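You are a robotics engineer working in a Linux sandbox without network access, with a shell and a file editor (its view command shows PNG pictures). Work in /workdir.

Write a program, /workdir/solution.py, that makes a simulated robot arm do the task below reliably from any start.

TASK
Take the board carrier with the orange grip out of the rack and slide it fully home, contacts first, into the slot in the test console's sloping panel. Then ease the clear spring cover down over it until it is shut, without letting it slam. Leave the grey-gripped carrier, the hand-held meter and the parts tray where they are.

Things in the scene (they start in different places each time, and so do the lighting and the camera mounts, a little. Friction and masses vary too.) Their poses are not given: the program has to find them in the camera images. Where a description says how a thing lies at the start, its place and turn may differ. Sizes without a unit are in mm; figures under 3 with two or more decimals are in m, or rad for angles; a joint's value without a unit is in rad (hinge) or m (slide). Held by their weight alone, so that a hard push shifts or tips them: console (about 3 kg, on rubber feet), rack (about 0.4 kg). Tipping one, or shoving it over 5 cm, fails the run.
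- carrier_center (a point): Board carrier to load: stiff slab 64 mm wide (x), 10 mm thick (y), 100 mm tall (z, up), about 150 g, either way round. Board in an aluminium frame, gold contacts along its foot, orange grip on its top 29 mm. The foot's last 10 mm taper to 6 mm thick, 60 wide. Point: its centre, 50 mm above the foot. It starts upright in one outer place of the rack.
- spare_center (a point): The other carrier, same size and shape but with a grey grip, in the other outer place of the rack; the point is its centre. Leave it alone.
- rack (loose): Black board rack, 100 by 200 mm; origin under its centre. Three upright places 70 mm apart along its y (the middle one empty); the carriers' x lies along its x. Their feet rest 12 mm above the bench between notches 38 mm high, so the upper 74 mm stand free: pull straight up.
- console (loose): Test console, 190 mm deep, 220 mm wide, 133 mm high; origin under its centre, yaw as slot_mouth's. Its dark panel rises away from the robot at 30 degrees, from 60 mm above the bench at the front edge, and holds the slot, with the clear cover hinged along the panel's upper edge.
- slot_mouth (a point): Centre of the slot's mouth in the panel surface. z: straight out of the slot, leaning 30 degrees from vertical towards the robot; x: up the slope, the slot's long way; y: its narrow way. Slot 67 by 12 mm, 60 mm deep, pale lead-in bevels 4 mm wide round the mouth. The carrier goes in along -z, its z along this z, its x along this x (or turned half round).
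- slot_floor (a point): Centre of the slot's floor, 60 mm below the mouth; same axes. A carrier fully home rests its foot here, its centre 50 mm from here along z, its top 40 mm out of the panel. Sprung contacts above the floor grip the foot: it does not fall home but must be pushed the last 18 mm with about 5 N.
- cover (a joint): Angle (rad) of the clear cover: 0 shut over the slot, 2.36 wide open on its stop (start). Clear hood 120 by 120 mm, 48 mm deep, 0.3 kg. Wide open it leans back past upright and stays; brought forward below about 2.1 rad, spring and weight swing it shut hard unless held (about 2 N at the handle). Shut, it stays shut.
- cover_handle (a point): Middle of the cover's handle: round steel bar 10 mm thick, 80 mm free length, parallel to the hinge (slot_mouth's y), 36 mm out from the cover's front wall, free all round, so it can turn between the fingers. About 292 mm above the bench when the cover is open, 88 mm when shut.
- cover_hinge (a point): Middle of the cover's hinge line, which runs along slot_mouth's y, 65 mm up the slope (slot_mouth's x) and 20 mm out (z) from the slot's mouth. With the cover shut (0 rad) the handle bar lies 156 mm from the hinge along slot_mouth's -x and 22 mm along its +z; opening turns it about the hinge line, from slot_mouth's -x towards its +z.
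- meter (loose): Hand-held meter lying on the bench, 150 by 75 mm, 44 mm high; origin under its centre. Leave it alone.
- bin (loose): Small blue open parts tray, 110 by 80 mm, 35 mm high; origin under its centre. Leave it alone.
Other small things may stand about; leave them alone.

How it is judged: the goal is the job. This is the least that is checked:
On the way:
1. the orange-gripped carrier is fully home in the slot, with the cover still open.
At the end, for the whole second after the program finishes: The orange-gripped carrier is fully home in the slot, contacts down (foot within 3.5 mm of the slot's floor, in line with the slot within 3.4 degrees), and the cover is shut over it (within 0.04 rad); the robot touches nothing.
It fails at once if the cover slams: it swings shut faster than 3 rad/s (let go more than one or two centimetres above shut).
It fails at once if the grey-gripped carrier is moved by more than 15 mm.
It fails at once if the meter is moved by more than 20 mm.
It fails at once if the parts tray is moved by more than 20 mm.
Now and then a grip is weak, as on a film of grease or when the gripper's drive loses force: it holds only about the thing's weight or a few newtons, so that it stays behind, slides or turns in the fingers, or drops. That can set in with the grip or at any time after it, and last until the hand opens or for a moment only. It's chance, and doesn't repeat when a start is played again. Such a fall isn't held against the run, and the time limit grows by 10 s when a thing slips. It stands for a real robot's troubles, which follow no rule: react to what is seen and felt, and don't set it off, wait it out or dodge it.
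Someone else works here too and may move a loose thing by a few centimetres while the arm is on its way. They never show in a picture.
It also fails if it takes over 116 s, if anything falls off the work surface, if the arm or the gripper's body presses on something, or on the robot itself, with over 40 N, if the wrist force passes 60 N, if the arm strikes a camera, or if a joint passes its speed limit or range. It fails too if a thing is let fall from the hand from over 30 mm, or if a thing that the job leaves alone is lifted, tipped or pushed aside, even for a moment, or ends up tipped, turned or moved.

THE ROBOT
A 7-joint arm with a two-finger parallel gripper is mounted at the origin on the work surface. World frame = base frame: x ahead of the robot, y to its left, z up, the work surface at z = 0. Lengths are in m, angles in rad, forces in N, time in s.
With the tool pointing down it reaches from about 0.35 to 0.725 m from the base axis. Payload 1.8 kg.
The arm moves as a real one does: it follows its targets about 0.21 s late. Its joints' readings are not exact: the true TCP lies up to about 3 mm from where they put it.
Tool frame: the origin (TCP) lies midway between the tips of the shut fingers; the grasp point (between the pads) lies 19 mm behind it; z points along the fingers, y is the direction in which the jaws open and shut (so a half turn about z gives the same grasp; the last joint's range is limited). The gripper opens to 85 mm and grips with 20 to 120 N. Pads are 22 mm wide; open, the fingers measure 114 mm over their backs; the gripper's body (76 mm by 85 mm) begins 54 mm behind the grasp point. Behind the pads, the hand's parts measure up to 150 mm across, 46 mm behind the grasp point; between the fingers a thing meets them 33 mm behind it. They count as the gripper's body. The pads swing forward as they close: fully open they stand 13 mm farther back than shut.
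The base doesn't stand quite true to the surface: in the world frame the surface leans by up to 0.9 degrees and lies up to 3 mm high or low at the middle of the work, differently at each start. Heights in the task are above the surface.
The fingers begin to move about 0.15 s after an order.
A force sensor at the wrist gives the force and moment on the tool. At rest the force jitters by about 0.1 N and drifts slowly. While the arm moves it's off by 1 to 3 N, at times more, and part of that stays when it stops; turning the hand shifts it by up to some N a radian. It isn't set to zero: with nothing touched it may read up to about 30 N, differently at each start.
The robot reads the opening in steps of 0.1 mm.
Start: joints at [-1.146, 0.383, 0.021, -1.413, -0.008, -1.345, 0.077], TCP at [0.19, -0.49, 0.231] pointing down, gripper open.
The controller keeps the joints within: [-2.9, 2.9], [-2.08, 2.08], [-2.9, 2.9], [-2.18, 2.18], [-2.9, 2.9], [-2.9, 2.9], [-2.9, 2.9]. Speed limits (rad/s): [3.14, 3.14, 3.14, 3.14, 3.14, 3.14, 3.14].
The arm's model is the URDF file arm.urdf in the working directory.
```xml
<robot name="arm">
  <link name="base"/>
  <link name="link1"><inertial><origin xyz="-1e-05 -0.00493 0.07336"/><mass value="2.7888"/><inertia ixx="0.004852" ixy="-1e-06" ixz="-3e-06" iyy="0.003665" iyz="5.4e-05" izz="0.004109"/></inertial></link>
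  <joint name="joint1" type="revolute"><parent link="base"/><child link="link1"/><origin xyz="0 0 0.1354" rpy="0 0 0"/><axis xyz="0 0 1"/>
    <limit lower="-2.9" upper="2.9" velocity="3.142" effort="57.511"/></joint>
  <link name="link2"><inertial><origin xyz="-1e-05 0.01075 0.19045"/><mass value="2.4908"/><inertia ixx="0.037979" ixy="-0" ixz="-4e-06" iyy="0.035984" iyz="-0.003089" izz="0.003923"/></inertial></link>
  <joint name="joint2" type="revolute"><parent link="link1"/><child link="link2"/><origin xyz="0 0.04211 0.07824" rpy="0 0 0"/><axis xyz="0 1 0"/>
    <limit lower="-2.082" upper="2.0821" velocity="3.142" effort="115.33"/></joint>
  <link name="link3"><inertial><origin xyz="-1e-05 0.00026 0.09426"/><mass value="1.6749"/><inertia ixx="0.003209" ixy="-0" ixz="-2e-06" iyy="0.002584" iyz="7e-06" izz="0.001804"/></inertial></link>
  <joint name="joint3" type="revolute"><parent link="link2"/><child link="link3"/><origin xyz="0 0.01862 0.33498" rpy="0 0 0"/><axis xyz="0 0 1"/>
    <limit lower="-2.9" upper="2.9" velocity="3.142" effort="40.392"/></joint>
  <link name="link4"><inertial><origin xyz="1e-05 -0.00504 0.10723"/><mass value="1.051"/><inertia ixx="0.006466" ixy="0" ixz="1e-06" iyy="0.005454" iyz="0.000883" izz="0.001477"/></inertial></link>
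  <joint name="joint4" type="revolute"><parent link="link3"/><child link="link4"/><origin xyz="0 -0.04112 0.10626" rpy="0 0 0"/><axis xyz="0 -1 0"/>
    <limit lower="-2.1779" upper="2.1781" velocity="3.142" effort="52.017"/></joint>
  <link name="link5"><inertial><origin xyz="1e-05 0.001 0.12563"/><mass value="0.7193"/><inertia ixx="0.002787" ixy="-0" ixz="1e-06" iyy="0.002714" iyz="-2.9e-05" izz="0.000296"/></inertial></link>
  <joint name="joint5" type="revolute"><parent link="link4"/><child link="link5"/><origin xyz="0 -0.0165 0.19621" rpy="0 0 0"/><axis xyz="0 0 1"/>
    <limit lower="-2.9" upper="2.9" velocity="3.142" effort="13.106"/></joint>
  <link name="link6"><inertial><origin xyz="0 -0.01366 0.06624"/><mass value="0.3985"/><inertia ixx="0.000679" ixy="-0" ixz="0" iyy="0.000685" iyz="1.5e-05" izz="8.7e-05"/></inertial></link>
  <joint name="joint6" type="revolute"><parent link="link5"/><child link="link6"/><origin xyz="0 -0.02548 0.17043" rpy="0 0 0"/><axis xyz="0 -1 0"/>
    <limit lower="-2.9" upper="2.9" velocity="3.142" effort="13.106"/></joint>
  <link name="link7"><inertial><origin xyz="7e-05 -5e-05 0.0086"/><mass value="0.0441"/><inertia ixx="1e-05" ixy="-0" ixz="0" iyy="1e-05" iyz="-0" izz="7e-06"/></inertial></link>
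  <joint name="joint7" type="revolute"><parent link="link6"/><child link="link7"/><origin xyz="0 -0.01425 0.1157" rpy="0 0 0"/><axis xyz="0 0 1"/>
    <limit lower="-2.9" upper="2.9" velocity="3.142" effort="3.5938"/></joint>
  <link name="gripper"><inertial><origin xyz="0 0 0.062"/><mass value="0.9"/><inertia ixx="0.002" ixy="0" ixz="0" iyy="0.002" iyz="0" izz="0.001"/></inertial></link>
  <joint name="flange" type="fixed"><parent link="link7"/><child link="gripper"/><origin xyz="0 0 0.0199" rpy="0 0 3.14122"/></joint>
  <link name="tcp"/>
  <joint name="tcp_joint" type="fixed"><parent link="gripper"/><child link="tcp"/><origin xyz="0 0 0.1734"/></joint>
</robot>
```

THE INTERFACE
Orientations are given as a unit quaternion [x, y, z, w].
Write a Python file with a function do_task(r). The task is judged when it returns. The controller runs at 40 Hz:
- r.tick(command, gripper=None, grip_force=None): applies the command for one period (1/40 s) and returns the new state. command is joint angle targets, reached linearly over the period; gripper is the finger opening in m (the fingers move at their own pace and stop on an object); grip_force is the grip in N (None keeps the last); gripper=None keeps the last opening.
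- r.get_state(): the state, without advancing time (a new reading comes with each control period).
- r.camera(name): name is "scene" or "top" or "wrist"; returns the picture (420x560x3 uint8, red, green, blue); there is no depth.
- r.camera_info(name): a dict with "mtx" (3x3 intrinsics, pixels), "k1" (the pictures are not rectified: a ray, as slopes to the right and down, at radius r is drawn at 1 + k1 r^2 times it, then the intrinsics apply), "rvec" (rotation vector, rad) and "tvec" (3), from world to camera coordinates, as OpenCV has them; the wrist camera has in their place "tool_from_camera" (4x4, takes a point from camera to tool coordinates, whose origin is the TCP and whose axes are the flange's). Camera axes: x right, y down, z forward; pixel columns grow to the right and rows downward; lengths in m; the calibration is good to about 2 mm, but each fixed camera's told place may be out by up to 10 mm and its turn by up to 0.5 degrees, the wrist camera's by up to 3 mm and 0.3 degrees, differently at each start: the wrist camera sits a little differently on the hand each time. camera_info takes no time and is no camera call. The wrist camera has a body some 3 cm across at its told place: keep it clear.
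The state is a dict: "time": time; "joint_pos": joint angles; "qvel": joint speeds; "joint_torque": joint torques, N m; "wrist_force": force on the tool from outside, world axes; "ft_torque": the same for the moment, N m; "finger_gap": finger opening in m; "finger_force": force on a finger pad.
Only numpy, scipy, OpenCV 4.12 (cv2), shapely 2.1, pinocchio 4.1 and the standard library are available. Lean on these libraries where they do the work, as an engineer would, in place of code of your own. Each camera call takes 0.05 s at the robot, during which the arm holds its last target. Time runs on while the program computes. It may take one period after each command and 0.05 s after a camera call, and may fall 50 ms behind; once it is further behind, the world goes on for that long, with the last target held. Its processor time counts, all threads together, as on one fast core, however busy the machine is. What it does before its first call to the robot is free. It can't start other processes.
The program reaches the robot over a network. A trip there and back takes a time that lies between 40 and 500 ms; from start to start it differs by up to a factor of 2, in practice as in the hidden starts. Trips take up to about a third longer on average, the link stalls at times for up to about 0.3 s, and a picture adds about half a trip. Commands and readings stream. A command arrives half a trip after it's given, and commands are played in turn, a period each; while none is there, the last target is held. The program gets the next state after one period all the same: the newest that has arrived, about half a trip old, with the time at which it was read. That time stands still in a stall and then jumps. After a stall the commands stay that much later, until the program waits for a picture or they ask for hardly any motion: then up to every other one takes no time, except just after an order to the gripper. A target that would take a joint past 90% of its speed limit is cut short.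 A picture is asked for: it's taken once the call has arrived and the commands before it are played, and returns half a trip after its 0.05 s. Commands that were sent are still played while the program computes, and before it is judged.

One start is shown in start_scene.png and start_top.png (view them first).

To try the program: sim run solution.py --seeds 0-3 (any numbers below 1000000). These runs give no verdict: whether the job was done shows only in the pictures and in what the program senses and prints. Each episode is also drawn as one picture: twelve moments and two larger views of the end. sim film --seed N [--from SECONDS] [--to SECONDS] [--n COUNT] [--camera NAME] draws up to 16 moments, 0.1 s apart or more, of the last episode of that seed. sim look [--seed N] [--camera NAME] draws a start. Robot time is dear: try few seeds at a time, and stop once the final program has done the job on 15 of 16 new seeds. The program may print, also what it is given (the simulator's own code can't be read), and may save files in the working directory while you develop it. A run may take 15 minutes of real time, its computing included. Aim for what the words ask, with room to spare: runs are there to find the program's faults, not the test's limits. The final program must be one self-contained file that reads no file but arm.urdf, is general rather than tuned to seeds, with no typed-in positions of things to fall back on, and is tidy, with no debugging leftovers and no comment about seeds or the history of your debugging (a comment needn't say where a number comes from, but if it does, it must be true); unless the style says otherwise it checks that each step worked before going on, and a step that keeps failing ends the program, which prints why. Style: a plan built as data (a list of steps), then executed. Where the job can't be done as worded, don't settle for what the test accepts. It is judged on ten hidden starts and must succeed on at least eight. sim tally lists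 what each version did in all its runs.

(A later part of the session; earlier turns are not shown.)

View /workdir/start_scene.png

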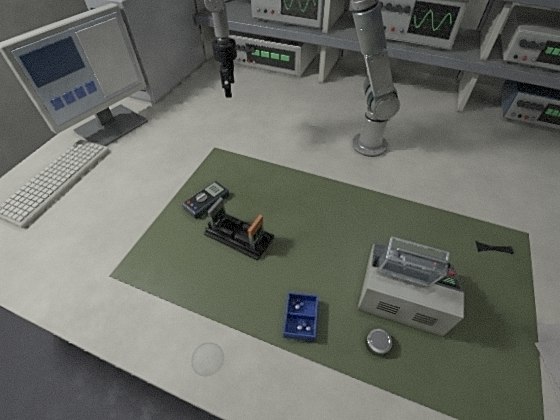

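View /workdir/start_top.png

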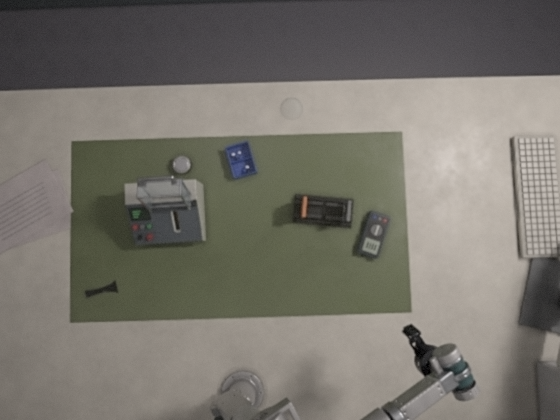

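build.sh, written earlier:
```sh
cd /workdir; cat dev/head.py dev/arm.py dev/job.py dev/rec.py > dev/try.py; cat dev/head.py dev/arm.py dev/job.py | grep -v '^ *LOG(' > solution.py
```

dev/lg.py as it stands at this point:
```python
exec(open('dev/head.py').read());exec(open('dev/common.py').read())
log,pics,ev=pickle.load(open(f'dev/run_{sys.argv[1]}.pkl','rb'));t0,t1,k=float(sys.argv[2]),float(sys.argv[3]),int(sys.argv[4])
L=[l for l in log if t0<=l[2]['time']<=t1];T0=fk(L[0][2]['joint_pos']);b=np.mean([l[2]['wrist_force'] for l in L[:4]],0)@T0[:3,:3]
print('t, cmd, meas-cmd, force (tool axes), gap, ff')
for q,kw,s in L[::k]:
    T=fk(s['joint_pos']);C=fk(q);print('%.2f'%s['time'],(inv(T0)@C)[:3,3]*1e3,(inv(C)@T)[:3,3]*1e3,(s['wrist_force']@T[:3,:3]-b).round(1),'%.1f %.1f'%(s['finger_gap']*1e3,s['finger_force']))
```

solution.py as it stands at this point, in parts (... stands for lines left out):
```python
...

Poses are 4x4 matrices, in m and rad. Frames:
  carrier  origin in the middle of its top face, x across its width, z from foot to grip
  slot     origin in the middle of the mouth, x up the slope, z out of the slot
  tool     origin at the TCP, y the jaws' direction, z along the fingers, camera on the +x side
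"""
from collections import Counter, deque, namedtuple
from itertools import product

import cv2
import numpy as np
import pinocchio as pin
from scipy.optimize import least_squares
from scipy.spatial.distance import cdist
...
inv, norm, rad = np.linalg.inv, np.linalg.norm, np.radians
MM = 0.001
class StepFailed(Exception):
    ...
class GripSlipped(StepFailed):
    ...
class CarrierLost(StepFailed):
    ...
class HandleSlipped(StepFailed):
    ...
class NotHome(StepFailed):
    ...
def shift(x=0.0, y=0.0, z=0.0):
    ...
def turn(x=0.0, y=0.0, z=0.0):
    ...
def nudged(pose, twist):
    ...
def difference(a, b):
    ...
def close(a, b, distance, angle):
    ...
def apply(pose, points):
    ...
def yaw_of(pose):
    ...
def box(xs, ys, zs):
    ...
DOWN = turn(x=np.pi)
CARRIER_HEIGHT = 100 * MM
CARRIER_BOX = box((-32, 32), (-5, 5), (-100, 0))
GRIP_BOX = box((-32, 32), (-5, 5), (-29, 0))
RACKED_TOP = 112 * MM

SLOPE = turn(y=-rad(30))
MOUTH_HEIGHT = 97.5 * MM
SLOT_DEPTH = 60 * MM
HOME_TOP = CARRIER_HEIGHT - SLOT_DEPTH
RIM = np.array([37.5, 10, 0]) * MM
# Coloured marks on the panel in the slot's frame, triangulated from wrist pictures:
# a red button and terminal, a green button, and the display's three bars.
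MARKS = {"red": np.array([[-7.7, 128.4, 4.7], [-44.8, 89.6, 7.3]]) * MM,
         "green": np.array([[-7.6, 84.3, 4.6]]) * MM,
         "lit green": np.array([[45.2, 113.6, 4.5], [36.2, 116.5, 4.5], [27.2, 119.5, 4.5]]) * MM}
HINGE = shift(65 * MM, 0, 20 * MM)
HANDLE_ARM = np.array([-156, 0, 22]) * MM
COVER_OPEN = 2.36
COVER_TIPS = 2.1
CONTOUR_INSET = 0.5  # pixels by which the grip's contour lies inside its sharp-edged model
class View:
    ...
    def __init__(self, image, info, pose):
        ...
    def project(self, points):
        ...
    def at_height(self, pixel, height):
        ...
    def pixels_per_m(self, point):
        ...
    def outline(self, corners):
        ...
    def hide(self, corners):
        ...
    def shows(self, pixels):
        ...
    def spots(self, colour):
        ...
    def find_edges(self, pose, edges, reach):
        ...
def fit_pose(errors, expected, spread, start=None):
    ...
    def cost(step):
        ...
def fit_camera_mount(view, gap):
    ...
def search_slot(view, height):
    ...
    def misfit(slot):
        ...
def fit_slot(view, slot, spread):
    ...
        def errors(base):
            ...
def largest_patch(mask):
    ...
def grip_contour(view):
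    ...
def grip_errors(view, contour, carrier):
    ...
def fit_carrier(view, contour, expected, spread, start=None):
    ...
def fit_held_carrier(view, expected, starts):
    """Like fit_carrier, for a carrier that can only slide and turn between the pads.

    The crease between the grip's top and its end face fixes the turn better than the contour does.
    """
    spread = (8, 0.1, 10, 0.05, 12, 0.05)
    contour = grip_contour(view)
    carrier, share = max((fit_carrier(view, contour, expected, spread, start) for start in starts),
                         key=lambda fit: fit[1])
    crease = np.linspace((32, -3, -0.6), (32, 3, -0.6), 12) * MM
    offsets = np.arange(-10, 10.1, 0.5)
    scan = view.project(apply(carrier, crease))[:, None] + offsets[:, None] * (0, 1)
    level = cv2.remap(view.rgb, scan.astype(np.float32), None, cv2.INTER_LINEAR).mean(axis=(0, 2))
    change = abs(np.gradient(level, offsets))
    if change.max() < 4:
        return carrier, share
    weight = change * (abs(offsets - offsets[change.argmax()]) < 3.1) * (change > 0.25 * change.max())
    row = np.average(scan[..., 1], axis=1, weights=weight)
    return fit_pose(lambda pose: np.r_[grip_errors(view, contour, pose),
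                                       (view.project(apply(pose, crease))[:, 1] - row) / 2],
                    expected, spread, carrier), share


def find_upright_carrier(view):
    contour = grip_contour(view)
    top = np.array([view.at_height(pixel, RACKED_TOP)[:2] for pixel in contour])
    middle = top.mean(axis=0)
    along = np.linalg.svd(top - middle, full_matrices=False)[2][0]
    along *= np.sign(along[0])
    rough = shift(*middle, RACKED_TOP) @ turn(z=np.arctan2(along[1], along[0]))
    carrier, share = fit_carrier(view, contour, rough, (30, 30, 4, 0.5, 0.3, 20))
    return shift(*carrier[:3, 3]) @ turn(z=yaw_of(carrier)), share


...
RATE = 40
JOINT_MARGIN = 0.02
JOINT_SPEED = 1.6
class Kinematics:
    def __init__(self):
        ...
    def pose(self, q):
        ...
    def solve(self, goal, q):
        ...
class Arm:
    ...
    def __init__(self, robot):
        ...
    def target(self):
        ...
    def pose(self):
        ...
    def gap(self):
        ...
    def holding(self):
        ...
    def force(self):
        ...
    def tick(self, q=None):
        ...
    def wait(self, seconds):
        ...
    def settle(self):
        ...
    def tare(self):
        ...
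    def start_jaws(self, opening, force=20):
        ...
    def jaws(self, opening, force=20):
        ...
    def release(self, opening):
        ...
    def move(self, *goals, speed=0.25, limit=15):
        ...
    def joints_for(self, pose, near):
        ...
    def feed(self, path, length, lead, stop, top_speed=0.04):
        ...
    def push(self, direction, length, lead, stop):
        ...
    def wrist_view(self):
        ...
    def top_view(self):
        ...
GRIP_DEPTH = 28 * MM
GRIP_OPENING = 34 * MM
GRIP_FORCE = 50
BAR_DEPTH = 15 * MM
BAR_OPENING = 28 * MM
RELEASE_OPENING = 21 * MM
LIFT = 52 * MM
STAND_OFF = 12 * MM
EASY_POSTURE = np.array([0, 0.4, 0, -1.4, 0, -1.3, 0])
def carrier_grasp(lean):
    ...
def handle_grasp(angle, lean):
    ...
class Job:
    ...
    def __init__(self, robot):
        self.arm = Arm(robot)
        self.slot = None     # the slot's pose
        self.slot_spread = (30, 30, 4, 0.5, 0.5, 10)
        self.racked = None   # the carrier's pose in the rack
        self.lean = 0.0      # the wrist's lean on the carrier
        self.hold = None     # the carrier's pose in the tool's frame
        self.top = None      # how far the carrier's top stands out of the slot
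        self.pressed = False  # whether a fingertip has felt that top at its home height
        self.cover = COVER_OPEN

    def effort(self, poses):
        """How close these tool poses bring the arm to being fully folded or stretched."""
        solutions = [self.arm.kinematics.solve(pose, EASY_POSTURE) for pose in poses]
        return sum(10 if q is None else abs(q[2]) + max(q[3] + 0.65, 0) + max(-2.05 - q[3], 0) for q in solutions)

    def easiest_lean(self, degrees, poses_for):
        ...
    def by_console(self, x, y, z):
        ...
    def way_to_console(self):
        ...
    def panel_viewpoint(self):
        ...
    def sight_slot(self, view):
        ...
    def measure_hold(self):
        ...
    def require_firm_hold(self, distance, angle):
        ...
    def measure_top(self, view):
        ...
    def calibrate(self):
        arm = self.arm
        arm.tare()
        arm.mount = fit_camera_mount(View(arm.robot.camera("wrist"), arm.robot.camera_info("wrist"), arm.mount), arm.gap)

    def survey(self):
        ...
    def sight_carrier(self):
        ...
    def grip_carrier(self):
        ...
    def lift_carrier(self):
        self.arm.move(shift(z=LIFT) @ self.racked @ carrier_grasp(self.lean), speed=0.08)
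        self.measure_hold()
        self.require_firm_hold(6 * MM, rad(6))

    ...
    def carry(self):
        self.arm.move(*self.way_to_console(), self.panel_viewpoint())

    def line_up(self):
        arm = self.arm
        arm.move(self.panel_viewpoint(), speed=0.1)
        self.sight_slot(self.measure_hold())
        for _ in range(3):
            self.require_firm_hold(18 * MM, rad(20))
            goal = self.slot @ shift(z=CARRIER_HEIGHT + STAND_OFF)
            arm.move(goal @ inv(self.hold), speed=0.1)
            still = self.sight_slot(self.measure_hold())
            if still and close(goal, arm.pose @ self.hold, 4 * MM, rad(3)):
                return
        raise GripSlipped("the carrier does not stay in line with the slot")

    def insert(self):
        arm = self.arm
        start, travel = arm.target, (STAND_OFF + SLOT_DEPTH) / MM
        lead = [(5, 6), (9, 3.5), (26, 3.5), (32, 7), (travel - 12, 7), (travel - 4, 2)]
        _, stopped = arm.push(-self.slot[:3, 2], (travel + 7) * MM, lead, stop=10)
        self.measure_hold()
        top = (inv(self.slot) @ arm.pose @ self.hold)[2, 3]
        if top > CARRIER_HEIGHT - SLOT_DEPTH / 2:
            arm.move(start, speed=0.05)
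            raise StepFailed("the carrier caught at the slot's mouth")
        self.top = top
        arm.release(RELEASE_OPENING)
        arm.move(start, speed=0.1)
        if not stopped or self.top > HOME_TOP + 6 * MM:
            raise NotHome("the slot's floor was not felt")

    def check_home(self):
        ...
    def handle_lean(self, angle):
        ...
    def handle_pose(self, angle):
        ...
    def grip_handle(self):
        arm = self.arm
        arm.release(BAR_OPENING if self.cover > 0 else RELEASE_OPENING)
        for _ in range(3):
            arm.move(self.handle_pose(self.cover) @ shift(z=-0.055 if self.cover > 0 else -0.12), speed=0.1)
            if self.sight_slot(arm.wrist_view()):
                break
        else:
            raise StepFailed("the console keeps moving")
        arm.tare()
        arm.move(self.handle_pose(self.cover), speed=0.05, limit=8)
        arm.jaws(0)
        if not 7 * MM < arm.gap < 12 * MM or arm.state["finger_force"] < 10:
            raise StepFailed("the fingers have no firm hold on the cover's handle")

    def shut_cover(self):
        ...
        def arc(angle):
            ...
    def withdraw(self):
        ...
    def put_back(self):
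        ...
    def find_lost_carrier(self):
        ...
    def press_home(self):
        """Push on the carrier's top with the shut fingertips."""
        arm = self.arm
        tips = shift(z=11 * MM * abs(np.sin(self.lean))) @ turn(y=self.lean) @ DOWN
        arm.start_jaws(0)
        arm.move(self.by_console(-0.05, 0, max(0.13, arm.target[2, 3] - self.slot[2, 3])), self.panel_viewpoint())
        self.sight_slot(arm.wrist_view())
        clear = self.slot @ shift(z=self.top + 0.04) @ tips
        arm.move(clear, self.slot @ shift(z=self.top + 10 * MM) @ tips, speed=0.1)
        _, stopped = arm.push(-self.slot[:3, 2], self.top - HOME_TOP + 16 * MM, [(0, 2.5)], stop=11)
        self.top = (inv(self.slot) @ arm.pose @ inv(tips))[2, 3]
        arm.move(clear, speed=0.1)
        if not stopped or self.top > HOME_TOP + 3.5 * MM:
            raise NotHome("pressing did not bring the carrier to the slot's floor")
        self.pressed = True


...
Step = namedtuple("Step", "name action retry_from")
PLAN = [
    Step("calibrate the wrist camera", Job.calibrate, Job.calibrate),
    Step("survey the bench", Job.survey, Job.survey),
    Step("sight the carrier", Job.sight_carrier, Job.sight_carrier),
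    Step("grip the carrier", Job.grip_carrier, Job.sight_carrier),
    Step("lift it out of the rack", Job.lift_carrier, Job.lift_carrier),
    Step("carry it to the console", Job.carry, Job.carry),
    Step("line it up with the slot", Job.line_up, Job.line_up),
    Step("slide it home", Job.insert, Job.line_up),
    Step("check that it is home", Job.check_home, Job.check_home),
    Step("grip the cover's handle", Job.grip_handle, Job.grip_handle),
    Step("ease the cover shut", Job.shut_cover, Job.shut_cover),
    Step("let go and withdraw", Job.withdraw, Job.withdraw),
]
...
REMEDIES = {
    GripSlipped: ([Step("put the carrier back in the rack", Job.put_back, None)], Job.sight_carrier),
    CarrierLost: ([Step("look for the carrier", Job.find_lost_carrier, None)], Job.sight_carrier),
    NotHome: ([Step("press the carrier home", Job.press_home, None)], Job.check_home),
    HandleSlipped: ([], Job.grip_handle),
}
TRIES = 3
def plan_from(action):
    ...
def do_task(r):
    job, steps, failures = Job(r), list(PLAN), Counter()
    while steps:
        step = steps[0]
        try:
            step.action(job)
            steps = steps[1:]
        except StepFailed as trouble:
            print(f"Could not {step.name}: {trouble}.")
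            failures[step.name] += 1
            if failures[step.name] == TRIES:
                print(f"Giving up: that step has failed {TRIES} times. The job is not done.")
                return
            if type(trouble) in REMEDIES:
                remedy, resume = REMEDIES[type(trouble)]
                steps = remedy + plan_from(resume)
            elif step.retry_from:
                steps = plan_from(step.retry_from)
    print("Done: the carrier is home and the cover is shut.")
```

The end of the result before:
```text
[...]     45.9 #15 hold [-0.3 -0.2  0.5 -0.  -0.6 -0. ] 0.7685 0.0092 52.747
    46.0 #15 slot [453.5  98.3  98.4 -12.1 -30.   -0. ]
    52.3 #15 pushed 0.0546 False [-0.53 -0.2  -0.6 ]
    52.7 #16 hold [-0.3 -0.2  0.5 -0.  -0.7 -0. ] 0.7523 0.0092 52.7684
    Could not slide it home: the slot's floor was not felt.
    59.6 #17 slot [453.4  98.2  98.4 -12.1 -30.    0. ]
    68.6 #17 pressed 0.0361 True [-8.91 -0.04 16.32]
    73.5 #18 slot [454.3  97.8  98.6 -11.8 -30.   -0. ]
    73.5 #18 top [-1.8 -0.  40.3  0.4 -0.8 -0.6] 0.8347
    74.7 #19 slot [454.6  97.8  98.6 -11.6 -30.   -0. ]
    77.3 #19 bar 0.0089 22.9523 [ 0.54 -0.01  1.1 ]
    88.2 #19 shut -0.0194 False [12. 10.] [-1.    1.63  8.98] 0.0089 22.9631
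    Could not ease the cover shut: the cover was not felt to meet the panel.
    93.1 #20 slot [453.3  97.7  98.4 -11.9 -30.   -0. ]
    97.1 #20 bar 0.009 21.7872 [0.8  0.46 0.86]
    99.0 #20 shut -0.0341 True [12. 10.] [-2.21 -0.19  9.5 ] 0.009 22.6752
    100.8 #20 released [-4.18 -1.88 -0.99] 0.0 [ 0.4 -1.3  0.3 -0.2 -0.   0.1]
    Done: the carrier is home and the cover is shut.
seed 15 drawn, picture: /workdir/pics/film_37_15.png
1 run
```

```bash
cd /workdir; python3 - <<'E'
exec(open('dev/sub.py').read())
sub('dev/head.py',("from itertools","from contextlib import suppress\nfrom itertools"))
sub('dev/job.py',("TRIES = 3","TRIES = 5"),
("        self.arm.move(*self.way_to_console(), self.panel_viewpoint())\n","        self.arm.move(*self.way_to_console(), self.panel_viewpoint())\n        if not self.arm.holding:\n            raise CarrierLost(\"the carrier fell on the way\")\n"),
("        contour = grip_contour(view)\n        self.sight_slot(view)","        try:\n            contour = grip_contour(view)\n        except StepFailed:\n            return None\n        self.sight_slot(view)"),
("        self.measure_hold()\n        top =","        with suppress(GripSlipped):  # the slot holds it now\n            self.measure_hold()\n        top ="),
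('''        clear = self.slot @ shift(z=self.top + 0.04) @ tips
        arm.move(clear, self.slot @ shift(z=self.top + 10 * MM) @ tips, speed=0.1)
        _, stopped = arm.push(-self.slot[:3, 2], self.top - HOME_TOP + 16 * MM, [(0, 2.5)], stop=11)''','''        start = max(self.top, HOME_TOP + CONTACT_TRAVEL) + 8 * MM
        clear = self.slot @ shift(z=start + 0.03) @ tips
        arm.move(clear, self.slot @ shift(z=start) @ tips, speed=0.1)
        _, stopped = arm.push(-self.slot[:3, 2], start - HOME_TOP + 9 * MM, [(0, 2.5)], stop=11)'''),
("self.top > HOME_TOP + 3.5 * MM:\n            raise NotHome(\"pressing","self.top > HOME_TOP + MM:\n            raise NotHome(\"pressing"),
("(travel + 7) * MM","(travel + 9) * MM"),
('arm.state["finger_force"] < 10','arm.state["finger_force"] < 15'),
('''        arm.mount = fit_camera_mount(View(arm.robot.camera("wrist"), arm.robot.camera_info("wrist"), arm.mount), arm.gap)''','''        view = View(arm.robot.camera("wrist"), arm.robot.camera_info("wrist"), arm.mount)
        arm.mount = fit_camera_mount(view, arm.gap)'''),
('''    print("Done: the carrier is home and the cover is shut.")''','''    print(f"Done: the carrier is home, its top {job.top / MM:.1f} mm out of the panel, and the cover is shut.")'''))
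between('dev/job.py',"        self.slot = None ","    def effort",'''        self.slot = None  # the slot's pose
        self.slot_spread = (30, 30, 4, 0.5, 0.5, 10)  # how unsure that is, as fit_pose takes it
        self.racked = None  # the carrier's pose in the rack
        self.lean = 0.0  # the wrist's lean on the carrier
        self.hold = None  # the carrier's pose in the tool's frame
        self.top = None  # how far the carrier's top stands out of the slot, once it is there
        self.pressed = False  # whether a fingertip has felt that top at its home height
        self.cover = COVER_OPEN  # the cover's angle

''')
sub('dev/head.py',("HOME_TOP =","CONTACT_TRAVEL = 18 * MM\nHOME_TOP ="))
E
sh dev/build.sh; awk 'length>120' solution.py; sed -n '/- the arm$/,$p' solution.py
```

```bash
cd /workdir; sim run solution.py --seeds 100-107
```

```text
# ---------------------------------------------------------------- the arm

RATE = 40
JOINT_MARGIN = 0.02
JOINT_SPEED = 1.6


class Kinematics:
    def __init__(self):
        self.model = pin.buildModelFromUrdf("arm.urdf")
        self.data = self.model.createData()
        self.tcp = self.model.getFrameId("tcp")
        self.limit = self.model.upperPositionLimit - JOINT_MARGIN

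    def pose(self, q):
        pin.framesForwardKinematics(self.model, self.data, np.asarray(q))
        return self.data.oMf[self.tcp].homogeneous.copy()

    def solve(self, goal, q):
        """Joint angles near q for a tool pose, or None. The elbow stays upright unless a limit forbids it."""
        for _ in range(60):
            now = self.pose(q)
            error = np.r_[goal[:3, 3] - now[:3, 3], pin.log3(goal[:3, :3] @ now[:3, :3].T), -0.004 * q[2]]
            jacobian = np.vstack([
                pin.computeFrameJacobian(self.model, self.data, q, self.tcp, pin.LOCAL_WORLD_ALIGNED),
                0.004 * np.eye(7)[2]])
            for _ in range(2):
                step = np.linalg.solve(jacobian.T @ jacobian + 1e-5 * np.eye(7), jacobian.T @ error)
                jacobian[:, (abs(q) >= self.limit) & (q * step > 0)] = 0
            size = abs(step).max()
            q = np.clip(q + step * 0.2 / max(size, 0.2), -self.limit, self.limit)
            if size < 1e-4:
                break
        return q if q[3] < -0.15 and close(self.pose(q), goal, 0.5 * MM, 0.003) else None


class Arm:
    """Motion, touch and sight, allowing for the lag between a command and its reading."""

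    def __init__(self, robot):
        self.kinematics = Kinematics()
        self.robot = robot
        self.state = robot.get_state()
        self.q = np.array(self.state["joint_pos"])
        self.mount = np.array(robot.camera_info("wrist")["tool_from_camera"])
        self.readings = deque(maxlen=8)
        self.bias = np.zeros(3)
        self.opening = self.gap
        self.order = {}

    @property
    def target(self):
        return self.kinematics.pose(self.q)

    @property
    def pose(self):
        return self.kinematics.pose(self.state["joint_pos"])

    @property
    def gap(self):
        return self.state["finger_gap"]

    @property
    def holding(self):
        """Whether the fingers were told to shut and something keeps them apart."""
        return self.opening == 0 and self.gap > 5 * MM

    @property
    def force(self):
        """Force on the tool since the last tare, in world axes. The sensor's offset turns with the tool."""
        return self.pose[:3, :3] @ (np.mean(list(self.readings)[-3:], axis=0) - self.bias)

    def tick(self, q=None):
        if q is not None:
            self.q = q
        self.state = self.robot.tick(self.q, **self.order)
        self.order = {}
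        self.readings.append(self.state["wrist_force"] @ self.pose[:3, :3])

    def wait(self, seconds):
        for _ in range(round(seconds * RATE)):
            self.tick()

    def settle(self):
        """Wait until the readings show the arm at rest at its target."""
        for _ in range(round(1.5 * RATE)):
            self.tick()
            if abs(self.state["joint_pos"] - self.q).max() < 0.004 and abs(self.state["qvel"]).max() < 0.015:
                return

    def tare(self):
        self.wait(self.readings.maxlen / RATE)
        self.bias = np.mean(self.readings, axis=0)

    def start_jaws(self, opening, force=20):
        self.opening, self.order = opening, {"gripper": opening, "grip_force": force}

    def jaws(self, opening, force=20):
        """Move the fingers and wait until they are there or have stopped on something."""
        self.start_jaws(opening, force)
        closing = opening < self.gap
        gaps = {}
        for _ in range(3 * RATE):
            self.tick()
            gaps[self.state["time"]] = self.gap
            steady = len(gaps) > 6 and np.ptp(list(gaps.values())[-6:]) < 0.2 * MM
            pinching = closing and max(gaps.values()) - self.gap > 2 * MM
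            if abs(self.gap - opening) < 1.5 * MM or (steady and pinching):
                return

    def release(self, opening):
        """Open gradually, so that a hand under load slides free instead of springing free."""
        for gap in np.arange(self.gap - MM, 11 * MM, 0.08 * MM) if self.holding else ():
            self.start_jaws(gap)
            self.tick()
        for gap in np.arange(self.opening, opening, 0.5 * MM):
            self.start_jaws(gap)
            self.tick()
        self.jaws(opening)
        self.settle()

    def move(self, *goals, speed=0.25, limit=15):
        """Pass along straight lines through the goals; stop and fail on meeting more than limit newtons."""
        path, times, start = [self.q], [0.0], self.target
        for goal in goals:
            twist = difference(start, goal)
            count = int(max(norm(twist[:3]) / (8 * MM), norm(twist[3:]) / 0.05)) + 1
            period = max(norm(twist[:3]) / speed, norm(twist[3:]) / (5 * speed), 1e-6) / count
            for i in range(1, count + 1):
                path.append(self.joints_for(nudged(start, twist * i / count), path[-1]))
                times.append(times[-1] + max(period, abs(path[-1] - path[-2]).max() / JOINT_SPEED))
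            start = goal
        window = np.hanning(int(np.interp(speed, (0.05, 0.25), (10, 24))))
        clock = np.arange(1 - len(window), times[-1] * RATE + len(window)) / RATE
        samples = np.transpose([np.convolve(np.interp(clock, times, joint), window / window.sum(), "valid")
                                for joint in np.transpose(path)])
        before = self.force
        for i, q in enumerate(samples):
            self.tick(q)
            if norm(self.force) > norm(before) + limit:
                reached = norm(samples[:i + 1] - self.state["joint_pos"], axis=1).argmin()
                for back in samples[max(reached - 6, 0):i][::-1]:
                    self.tick(back)
                self.settle()
                raise StepFailed("the hand met something on its way")
        self.settle()

    def joints_for(self, pose, near):
        q = self.kinematics.solve(pose, near)
        if q is None:
            raise StepFailed("the pose is out of the arm's reach")
        return q

    def feed(self, path, length, lead, stop, top_speed=0.04):
        """Follow path(s) for s from 0 to length, expecting contact.

        The command stays within lead(s) of where the hand was last read to be, which bounds the force
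        however late the readings are. Ends early on a lasting force of stop newtons against the motion,
        or when a held thing leaves the fingers. Returns how far the hand got and whether it met a stop.
        """
        sent, reached, speed, pressed, held = 0.0, 0.0, 0.0, 0, self.holding
        progress = deque(maxlen=2 * RATE)
        while reached < length - lead(length) / 5 and (self.holding or not held):
            here = path(reached)[:3, 3]
            ahead = (path(reached + MM)[:3, 3] - here) / MM
            reached += (self.pose[:3, 3] - here) @ ahead / (ahead @ ahead)
            progress.append(reached)
            pressed = pressed + 1 if -self.force @ ahead > stop or norm(self.force) > 25 else 0
            stuck = len(progress) == progress.maxlen and reached - progress[0] < 0.3 * MM
            if pressed > 0.3 * RATE or stuck:
                return reached, -self.force @ ahead > stop / 2
            room = 0 if pressed else min(reached + lead(sent), length) - sent
            speed = np.clip(room / 0.1, 0, min(top_speed, speed + 0.15 / RATE))
            sent += speed / RATE
            q = self.joints_for(path(sent), self.q)
            for between in np.linspace(self.q, q, int(abs(q - self.q).max() * RATE / (JOINT_SPEED / 2)) + 2)[1:]:
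                self.tick(between)
        return reached, False

    def push(self, direction, length, lead, stop):
        """Feed along a straight line; lead is a table of (distance, lead) in mm."""
        start, (distances, leads) = self.target, np.transpose(lead) * MM
        self.tare()
        return self.feed(lambda s: shift(*direction * s) @ start, length,
                         lambda s: np.interp(s, distances, leads), stop)

    def wrist_view(self):
        """A picture from the wrist, in world coordinates, with the fingers ruled out."""
        image = self.robot.camera("wrist")
        self.tick()
        view = View(image, self.robot.camera_info("wrist"), self.pose @ self.mount)
        half = self.gap / 2 / MM
        for side in (-1, 1):
            view.hide(apply(self.pose, box((-11, 10), (side * half, side * (half + 15)), (-45, -2))))
        view.hide(apply(self.pose, box((-20, 19), (-70, 70), (-75, -40))))
        return view

    def top_view(self):
        """A picture from above, with everything outside the arm's working area ruled out."""
        info = self.robot.camera_info("top")
        view = View(self.robot.camera("top"), info, inv(shift(*info["tvec"]) @ turn(*info["rvec"])))
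        view.hidden[:] = 1
        area = view.outline(box((150, 850), (-650, 600), (0, 120)))
        cv2.fillConvexPoly(view.hidden, np.round(area).astype(np.int32), 0)
        return view


# ---------------------------------------------------------------- the job

GRIP_DEPTH = 28 * MM
GRIP_OPENING = 34 * MM
GRIP_FORCE = 50
BAR_DEPTH = 15 * MM
BAR_OPENING = 28 * MM
RELEASE_OPENING = 21 * MM
LIFT = 52 * MM
STAND_OFF = 12 * MM
EASY_POSTURE = np.array([0, 0.4, 0, -1.4, 0, -1.3, 0])


def carrier_grasp(lean):
    """Tool pose in the carrier's frame, the wrist leaning away from the robot by the given angle."""
    return shift(z=-GRIP_DEPTH / 2) @ turn(y=lean) @ DOWN @ shift(z=GRIP_DEPTH / 2)


def handle_grasp(angle, lean):
    """Tool pose in the slot's frame at this cover angle, the wrist leaning towards the robot from vertical."""
    bar = apply(HINGE @ turn(y=angle), HANDLE_ARM)
    return shift(*bar) @ inv(SLOPE) @ turn(y=-lean) @ DOWN @ turn(z=-np.pi / 2) @ shift(z=BAR_DEPTH)


class Job:
    """The steps of the job and what they have found out. Each step checks its own outcome."""

    def __init__(self, robot):
        self.arm = Arm(robot)
        self.slot = None  # the slot's pose
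        self.slot_spread = (30, 30, 4, 0.5, 0.5, 10)  # how unsure that is, as fit_pose takes it
        self.racked = None  # the carrier's pose in the rack
        self.lean = 0.0  # the wrist's lean on the carrier
        self.hold = None  # the carrier's pose in the tool's frame
        self.top = None  # how far the carrier's top stands out of the slot, once it is there
        self.pressed = False  # whether a fingertip has felt that top at its home height
        self.cover = COVER_OPEN  # the cover's angle

    def effort(self, poses):
        """How close these tool poses bring the arm to being fully folded or stretched."""
        solutions = [self.arm.kinematics.solve(pose, EASY_POSTURE) for pose in poses]
        return sum(10 if q is None else abs(q[2]) + max(q[3] + 0.65, 0) + max(-2.05 - q[3], 0) for q in solutions)

    def easiest_lean(self, degrees, poses_for):
        """The lean that suits the arm's reach best, with a preference for the first."""
        return rad(min(degrees, key=lambda lean: self.effort(poses_for(rad(lean))) + 0.002 * abs(lean - degrees[0])))

    def by_console(self, x, y, z):
        """A tool-down pose at this level offset from the slot's mouth."""
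        return self.slot @ inv(SLOPE) @ shift(x, y, z) @ DOWN

    def way_to_console(self):
        """Over the spare carrier and round the front of the open cover."""
        return [self.racked @ shift(-0.04, 0, 0.115) @ DOWN, self.by_console(-0.08, -0.17, 0.14)]

    def panel_viewpoint(self):
        return self.by_console(-0.08, 0, 0.13) @ turn(y=rad(8))

    def sight_slot(self, view):
        """Update the slot's pose, and say whether the console is still where it was last seen."""
        if self.top is not None:
            view.hide(apply(self.slot, box((-32, 32), (-5, 5), (0, self.top / MM))))
        before, self.slot = self.slot, fit_slot(view, search_slot(view, self.slot[2, 3]), self.slot_spread)
        self.slot_spread = (30, 30, 0.5, 0.15, 0.15, 10)  # from now on it can only slide on the bench
        return close(before, self.slot, 3 * MM, rad(1.5))

    def measure_hold(self):
        """Update the carrier's pose in the fingers; return the picture, with the carrier ruled out."""
        arm = self.arm
        view = arm.wrist_view()
        if not arm.holding:
            raise CarrierLost("the carrier is not in the fingers")
        expected, swung = (arm.pose @ inv(carrier_grasp(self.lean - swing)) for swing in rad((0, 25)))
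        carrier, share = fit_held_carrier(view, expected, (arm.pose @ self.hold, swung))
        if share < 0.35:
            raise GripSlipped("the carrier's outline does not fit any way of holding it")
        self.hold = inv(arm.pose) @ carrier
        view.hide(apply(carrier, CARRIER_BOX))
        return view

    def require_firm_hold(self, distance, angle):
        if self.arm.state["finger_force"] < GRIP_FORCE / 2:
            raise GripSlipped("the fingers have lost their force")
        if not close(inv(self.hold), carrier_grasp(self.lean), distance, angle):
            raise GripSlipped("the carrier has moved in the fingers")

    def measure_top(self, view):
        """How far the carrier stands out of the slot, or None if it is not seen there."""
        try:
            contour = grip_contour(view)
        except StepFailed:
            return None
        self.sight_slot(view)
        carrier, share = fit_carrier(view, contour, self.slot @ shift(z=HOME_TOP), (1, 0.4, 20, 0.4, 1, 0.7))
        x, y, top = (inv(self.slot) @ carrier)[:3, 3]
        return top if share > 0.6 and np.hypot(x, y) < 6 * MM and top > HOME_TOP - 10 * MM else None

    # ---- taking the carrier

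    def calibrate(self):
        arm = self.arm
        arm.tare()
        view = View(arm.robot.camera("wrist"), arm.robot.camera_info("wrist"), arm.mount)
        arm.mount = fit_camera_mount(view, arm.gap)

    def survey(self):
        view = self.arm.top_view()
        self.slot = search_slot(view, MOUTH_HEIGHT)
        self.racked, _ = find_upright_carrier(view)

    def sight_carrier(self):
        arm = self.arm
        arm.start_jaws(GRIP_OPENING)
        height = 0.09
        for _ in range(5):
            arm.move(self.racked @ shift(-0.025, 0, height) @ DOWN)
            seen, share = find_upright_carrier(arm.wrist_view())
            if not close(self.racked, seen, 80 * MM, rad(40)):
                break
            before, self.racked = self.racked, seen
            standing = share > 0.6 and abs(seen[2, 3] - RACKED_TOP) < 15 * MM
            if standing and height < 0.05 and close(before, seen, 6 * MM, rad(4)):
                return
            height = 0.04 if standing else 0.09
            if not standing:
                self.racked[2, 3] = RACKED_TOP
        raise StepFailed("the orange-gripped carrier is not seen standing in the rack")

    def grip_carrier(self):
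        arm = self.arm
        self.lean = self.easiest_lean((12, 16, 20, 8, 4, 0, -4), lambda lean: [
            self.racked @ shift(z=LIFT) @ carrier_grasp(lean), self.slot @ shift(z=HOME_TOP) @ carrier_grasp(lean)])
        grasp = self.racked @ carrier_grasp(self.lean)
        arm.tare()
        try:
            arm.move(shift(z=GRIP_DEPTH + 0.02) @ grasp, grasp, speed=0.05, limit=8)
            arm.jaws(0, GRIP_FORCE)
            if not 7 * MM < arm.gap < 12 * MM:
                raise StepFailed("the fingers did not shut on the carrier's grip")
        except StepFailed:
            arm.jaws(GRIP_OPENING)
            arm.move(shift(z=LIFT) @ grasp, speed=0.1)
            raise
        self.hold = inv(carrier_grasp(self.lean))

    def lift_carrier(self):
        self.arm.move(shift(z=LIFT) @ self.racked @ carrier_grasp(self.lean), speed=0.08)
        self.measure_hold()
        self.require_firm_hold(6 * MM, rad(6))

    # ---- loading it

    def carry(self):
        self.arm.move(*self.way_to_console(), self.panel_viewpoint())
        if not self.arm.holding:
            raise CarrierLost("the carrier fell on the way")

    def line_up(self):
        arm = self.arm
        arm.move(self.panel_viewpoint(), speed=0.1)
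        self.sight_slot(self.measure_hold())
        for _ in range(3):
            self.require_firm_hold(18 * MM, rad(20))
            goal = self.slot @ shift(z=CARRIER_HEIGHT + STAND_OFF)
            arm.move(goal @ inv(self.hold), speed=0.1)
            still = self.sight_slot(self.measure_hold())
            if still and close(goal, arm.pose @ self.hold, 4 * MM, rad(3)):
                return
        raise GripSlipped("the carrier does not stay in line with the slot")

    def insert(self):
        arm = self.arm
        start, travel = arm.target, (STAND_OFF + SLOT_DEPTH) / MM
        lead = [(5, 6), (9, 3.5), (26, 3.5), (32, 7), (travel - 12, 7), (travel - 4, 2)]
        _, stopped = arm.push(-self.slot[:3, 2], (travel + 9) * MM, lead, stop=10)
        with suppress(GripSlipped):  # the slot holds it now
            self.measure_hold()
        top = (inv(self.slot) @ arm.pose @ self.hold)[2, 3]
        if top > CARRIER_HEIGHT - SLOT_DEPTH / 2:
            arm.move(start, speed=0.05)
            raise StepFailed("the carrier caught at the slot's mouth")
        self.top = top
        arm.release(RELEASE_OPENING)
        arm.move(start, speed=0.1)
        if not stopped or self.top > HOME_TOP + 6 * MM:
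            raise NotHome("the slot's floor was not felt")

    def check_home(self):
        """From above the open cover's handle, the camera sees the carrier from the side."""
        arm = self.arm
        above = self.handle_pose(COVER_OPEN) @ shift(z=-0.055)
        arm.start_jaws(BAR_OPENING)
        arm.move(above @ shift(y=-0.11), above)
        top = self.measure_top(arm.wrist_view())
        if top is None:
            raise StepFailed("the carrier is not seen in the slot")
        self.top = top
        if top > HOME_TOP + (6 if self.pressed else 3) * MM:
            raise NotHome(f"the carrier stands {(top - HOME_TOP) / MM:.0f} mm proud")

    # ---- shutting the cover

    def handle_lean(self, angle):
        """The lean that keeps the fingers' links clear of the open or the shut cover."""
        if angle > 0:
            return self.easiest_lean((10, 15, 20, 25), lambda lean: [
                self.slot @ handle_grasp(angle, lean) @ shift(z=-0.055)])
        for lean in rad((20, 16, 12, 8, 4)):
            if self.effort([self.slot @ handle_grasp(-0.05, lean)]) < (0.6 if lean > rad(13) else 1.1):
                return lean
        return 0.0

    def handle_pose(self, angle):
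        return self.slot @ handle_grasp(angle, self.handle_lean(angle))

    def grip_handle(self):
        arm = self.arm
        arm.release(BAR_OPENING if self.cover > 0 else RELEASE_OPENING)
        for _ in range(3):
            arm.move(self.handle_pose(self.cover) @ shift(z=-0.055 if self.cover > 0 else -0.12), speed=0.1)
            if self.sight_slot(arm.wrist_view()):
                break
        else:
            raise StepFailed("the console keeps moving")
        arm.tare()
        arm.move(self.handle_pose(self.cover), speed=0.05, limit=8)
        arm.jaws(0)
        if not 7 * MM < arm.gap < 12 * MM or arm.state["finger_force"] < 15:
            raise StepFailed("the fingers have no firm hold on the cover's handle")

    def shut_cover(self):
        """Lead the handle round the hinge while it turns between the pads, the last stretch by feel."""
        arm, radius, start = self.arm, norm(HANDLE_ARM), self.cover
        leans = self.handle_lean(0), self.handle_lean(COVER_OPEN)
        near = min(start, 0.16)

        def arc(angle):
            return self.slot @ handle_grasp(angle, np.interp(angle, (0.3, COVER_OPEN), leans))

        arm.tare()
        swung, stopped = arm.feed(lambda s: arc(start - s / radius), (start - near) * radius,
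                                  lambda s: 40 * MM, stop=18, top_speed=0.07)
        angle = start - swung / radius
        if arm.holding and not stopped:
            arm.wait(0.3)
            arm.tare()
            swung, stopped = arm.feed(lambda s: arc(near - s / radius), near * radius + 18 * MM,
                                      lambda s: 4 * MM, stop=6)
            angle = near - swung / radius
        if not arm.holding:
            self.cover = COVER_OPEN if angle > COVER_TIPS else 0.0
            arm.move(arm.target @ shift(z=-0.06), speed=0.1)
            raise HandleSlipped(f"the handle slipped out of the fingers with the cover at {angle:.2f} rad")
        if angle > 0.1:
            self.cover = angle
            raise StepFailed(f"the cover is blocked at {angle:.2f} rad")
        self.cover = 0.0
        if not stopped:
            raise HandleSlipped("the cover was not felt to meet the panel")

    def withdraw(self):
        arm = self.arm
        arm.release(RELEASE_OPENING)
        if arm.state["finger_force"] > 0.2:
            arm.release(BAR_OPENING)
        arm.move(self.handle_pose(0) @ shift(z=-0.12), speed=0.06)
        if arm.state["finger_force"] > 1:
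            raise StepFailed("the fingers still touch something")

    # ---- putting things right

    def put_back(self):
        """Stand the carrier in its place in the rack and let go, so that it can be gripped afresh."""
        arm = self.arm
        above = shift(z=LIFT) @ self.racked
        if norm(difference(arm.pose, above)[:2]) > 0.05:
            arm.move(self.panel_viewpoint(), *self.way_to_console()[::-1], speed=0.15)
            self.measure_hold()
        carrier = arm.pose @ self.hold
        above[2, 3] = min(above[2, 3], carrier[2, 3])
        arm.move(above @ inv(self.hold), speed=0.08)
        drop = (above[2, 3] - self.racked[2, 3]) / MM
        lowered, _ = arm.push(np.array([0, 0, -1]), drop * MM, [(drop - 15, 6), (drop - 5, 3)], stop=6)
        if arm.holding and drop - lowered / MM > 15:
            arm.move(above @ inv(self.hold), speed=0.05)
            self.measure_hold()
            raise GripSlipped("the carrier does not go back into the rack")
        arm.release(GRIP_OPENING)
        arm.move(shift(z=LIFT) @ arm.target, speed=0.1)

    def find_lost_carrier(self):
        arm = self.arm
        arm.jaws(GRIP_OPENING)
        if norm(difference(arm.pose, self.slot)[:3]) < 0.17:
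            arm.move(arm.target @ shift(z=-0.04), self.panel_viewpoint(), speed=0.1)
            self.top = self.measure_top(arm.wrist_view())
            if self.top is not None:
                raise NotHome("the carrier slid into the slot")
            arm.move(*self.way_to_console()[::-1])

    def press_home(self):
        """Push on the carrier's top with the shut fingertips."""
        arm = self.arm
        tips = shift(z=11 * MM * abs(np.sin(self.lean))) @ turn(y=self.lean) @ DOWN
        arm.start_jaws(0)
        arm.move(self.by_console(-0.05, 0, max(0.13, arm.target[2, 3] - self.slot[2, 3])), self.panel_viewpoint())
        self.sight_slot(arm.wrist_view())
        start = max(self.top, HOME_TOP + CONTACT_TRAVEL) + 8 * MM
        clear = self.slot @ shift(z=start + 0.03) @ tips
        arm.move(clear, self.slot @ shift(z=start) @ tips, speed=0.1)
        _, stopped = arm.push(-self.slot[:3, 2], start - HOME_TOP + 9 * MM, [(0, 2.5)], stop=11)
        self.top = (inv(self.slot) @ arm.pose @ inv(tips))[2, 3]
        arm.move(clear, speed=0.1)
        if not stopped or self.top > HOME_TOP + MM:
            raise NotHome("pressing did not bring the carrier to the slot's floor")
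        self.pressed = True


# ---------------------------------------------------------------- the plan

Step = namedtuple("Step", "name action retry_from")

PLAN = [
    Step("calibrate the wrist camera", Job.calibrate, Job.calibrate),
    Step("survey the bench", Job.survey, Job.survey),
    Step("sight the carrier", Job.sight_carrier, Job.sight_carrier),
    Step("grip the carrier", Job.grip_carrier, Job.sight_carrier),
    Step("lift it out of the rack", Job.lift_carrier, Job.lift_carrier),
    Step("carry it to the console", Job.carry, Job.carry),
    Step("line it up with the slot", Job.line_up, Job.line_up),
    Step("slide it home", Job.insert, Job.line_up),
    Step("check that it is home", Job.check_home, Job.check_home),
    Step("grip the cover's handle", Job.grip_handle, Job.grip_handle),
    Step("ease the cover shut", Job.shut_cover, Job.shut_cover),
    Step("let go and withdraw", Job.withdraw, Job.withdraw),
]

# For each kind of trouble: the steps that put it right, and where the plan goes on after them.
REMEDIES = {
    GripSlipped: ([Step("put the carrier back in the rack", Job.put_back, None)], Job.sight_carrier),
    CarrierLost: ([Step("look for the carrier", Job.find_lost_carrier, None)], Job.sight_carrier),
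    NotHome: ([Step("press the carrier home", Job.press_home, None)], Job.check_home),
    HandleSlipped: ([], Job.grip_handle),
}
TRIES = 5


def plan_from(action):
    return PLAN[[step.action for step in PLAN].index(action):]


def do_task(r):
    job, steps, failures = Job(r), list(PLAN), Counter()
    while steps:
        step = steps[0]
        try:
            step.action(job)
            steps = steps[1:]
        except StepFailed as trouble:
            print(f"Could not {step.name}: {trouble}.")
            failures[step.name] += 1
            if failures[step.name] == TRIES:
                print(f"Giving up: that step has failed {TRIES} times. The job is not done.")
                return
            if type(trouble) in REMEDIES:
                remedy, resume = REMEDIES[type(trouble)]
                steps = remedy + plan_from(resume)
            elif step.retry_from:
                steps = plan_from(step.retry_from)
    print(f"Done: the carrier is home, its top {job.top / MM:.1f} mm out of the panel, and the cover is shut.")
```

```text
seed 100: ran (3.53 s)
  peaks (forces smoothed over 0.04 s; joint_speed as a share of its limit): {'wrist_N': 0.11, 'joint_speed': 0.01}
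  printed:
    Could not survey the bench: nothing in sight matches the console's panel.
    Could not survey the bench: nothing in sight matches the console's panel.
    Could not survey the bench: nothing in sight matches the console's panel.
    Could not survey the bench: nothing in sight matches the console's panel.
    Could not survey the bench: nothing in sight matches the console's panel.
    Giving up: that step has failed 5 times. The job is not done.
seed 101: ran (59.78 s, 0.42 s of it while the program computed)
  peaks (forces smoothed over 0.04 s; joint_speed as a share of its limit): {'wrist_N': 14.79, 'joint_speed': 0.45}
  printed:
    Could not check that it is home: the hand met something on its way.
    Done: the carrier is home, its top 40.0 mm out of the panel, and the cover is shut.
seed 102: ran (62.51 s, 0.47 s of it while the program computed)
  peaks (forces smoothed over 0.04 s; joint_speed as a share of its limit): {'wrist_N': 16.41, 'joint_speed': 0.51}; upsets: ['console was moved 26 mm at 16.7 s']
  printed:
    Done: the carrier is home, its top 41.8 mm out of the panel, and the cover is shut.
seed 103: ran (3.48 s)
  peaks (forces smoothed over 0.04 s; joint_speed as a share of its limit): {'wrist_N': 0.2, 'joint_speed': 0.01}
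  printed:
    Could not survey the bench: the console's panel is not in sight.
    Could not survey the bench: the console's panel is not in sight.
    Could not survey the bench: the console's panel is not in sight.
    Could not survey the bench: the console's panel is not in sight.
    Could not survey the bench: the console's panel is not in sight.
    Giving up: that step has failed 5 times. The job is not done.
seed 104: ran (60.37 s, 0.47 s of it while the program computed)
  peaks (forces smoothed over 0.04 s; joint_speed as a share of its limit): {'wrist_N': 14.18, 'joint_speed': 0.48}
  printed:
    Done: the carrier is home, its top 39.1 mm out of the panel, and the cover is shut.
seed 105: ran (53.07 s, 0.58 s of it while the program computed)
  peaks (forces smoothed over 0.04 s; joint_speed as a share of its limit): {'wrist_N': 12.4, 'joint_speed': 0.45}; upsets: ['console was moved 29 mm at 15.5 s']
  printed:
    Done: the carrier is home, its top 39.7 mm out of the panel, and the cover is shut.
seed 106: ran (3.79 s, 0.05 s of it while the program computed)
  peaks (forces smoothed over 0.04 s; joint_speed as a share of its limit): {'wrist_N': 0.28, 'joint_speed': 0.01}
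  printed:
    Could not survey the bench: the orange grip is not in sight.
    Could not survey the bench: the orange grip is not in sight.
    Could not survey the bench: the orange grip is not in sight.
    Could not survey the bench: the orange grip is not in sight.
    Could not survey the bench: the orange grip is not in sight.
    Giving up: that step has failed 5 times. The job is not done.
seed 107: ran (58.48 s, 0.31 s of it while the program computed)
  peaks (forces smoothed over 0.04 s; joint_speed as a share of its limit): {'wrist_N': 16.42, 'joint_speed': 0.41}
  printed:
    Done: the carrier is home, its top 38.1 mm out of the panel, and the cover is shut.
seed 100 drawn, picture: /workdir/pics/film_45_100.png
seed 101 drawn, picture: /workdir/pics/film_45_101.png
seed 102 drawn, picture: /workdir/pics/film_45_102.png
seed 103 drawn, picture: /workdir/pics/film_45_103.png
seed 104 drawn, picture: /workdir/pics/film_45_104.png
seed 105 drawn, picture: /workdir/pics/film_45_105.png
seed 106 drawn, picture: /workdir/pics/film_45_106.png
seed 107 drawn, picture: /workdir/pics/film_45_107.png
8 run
```

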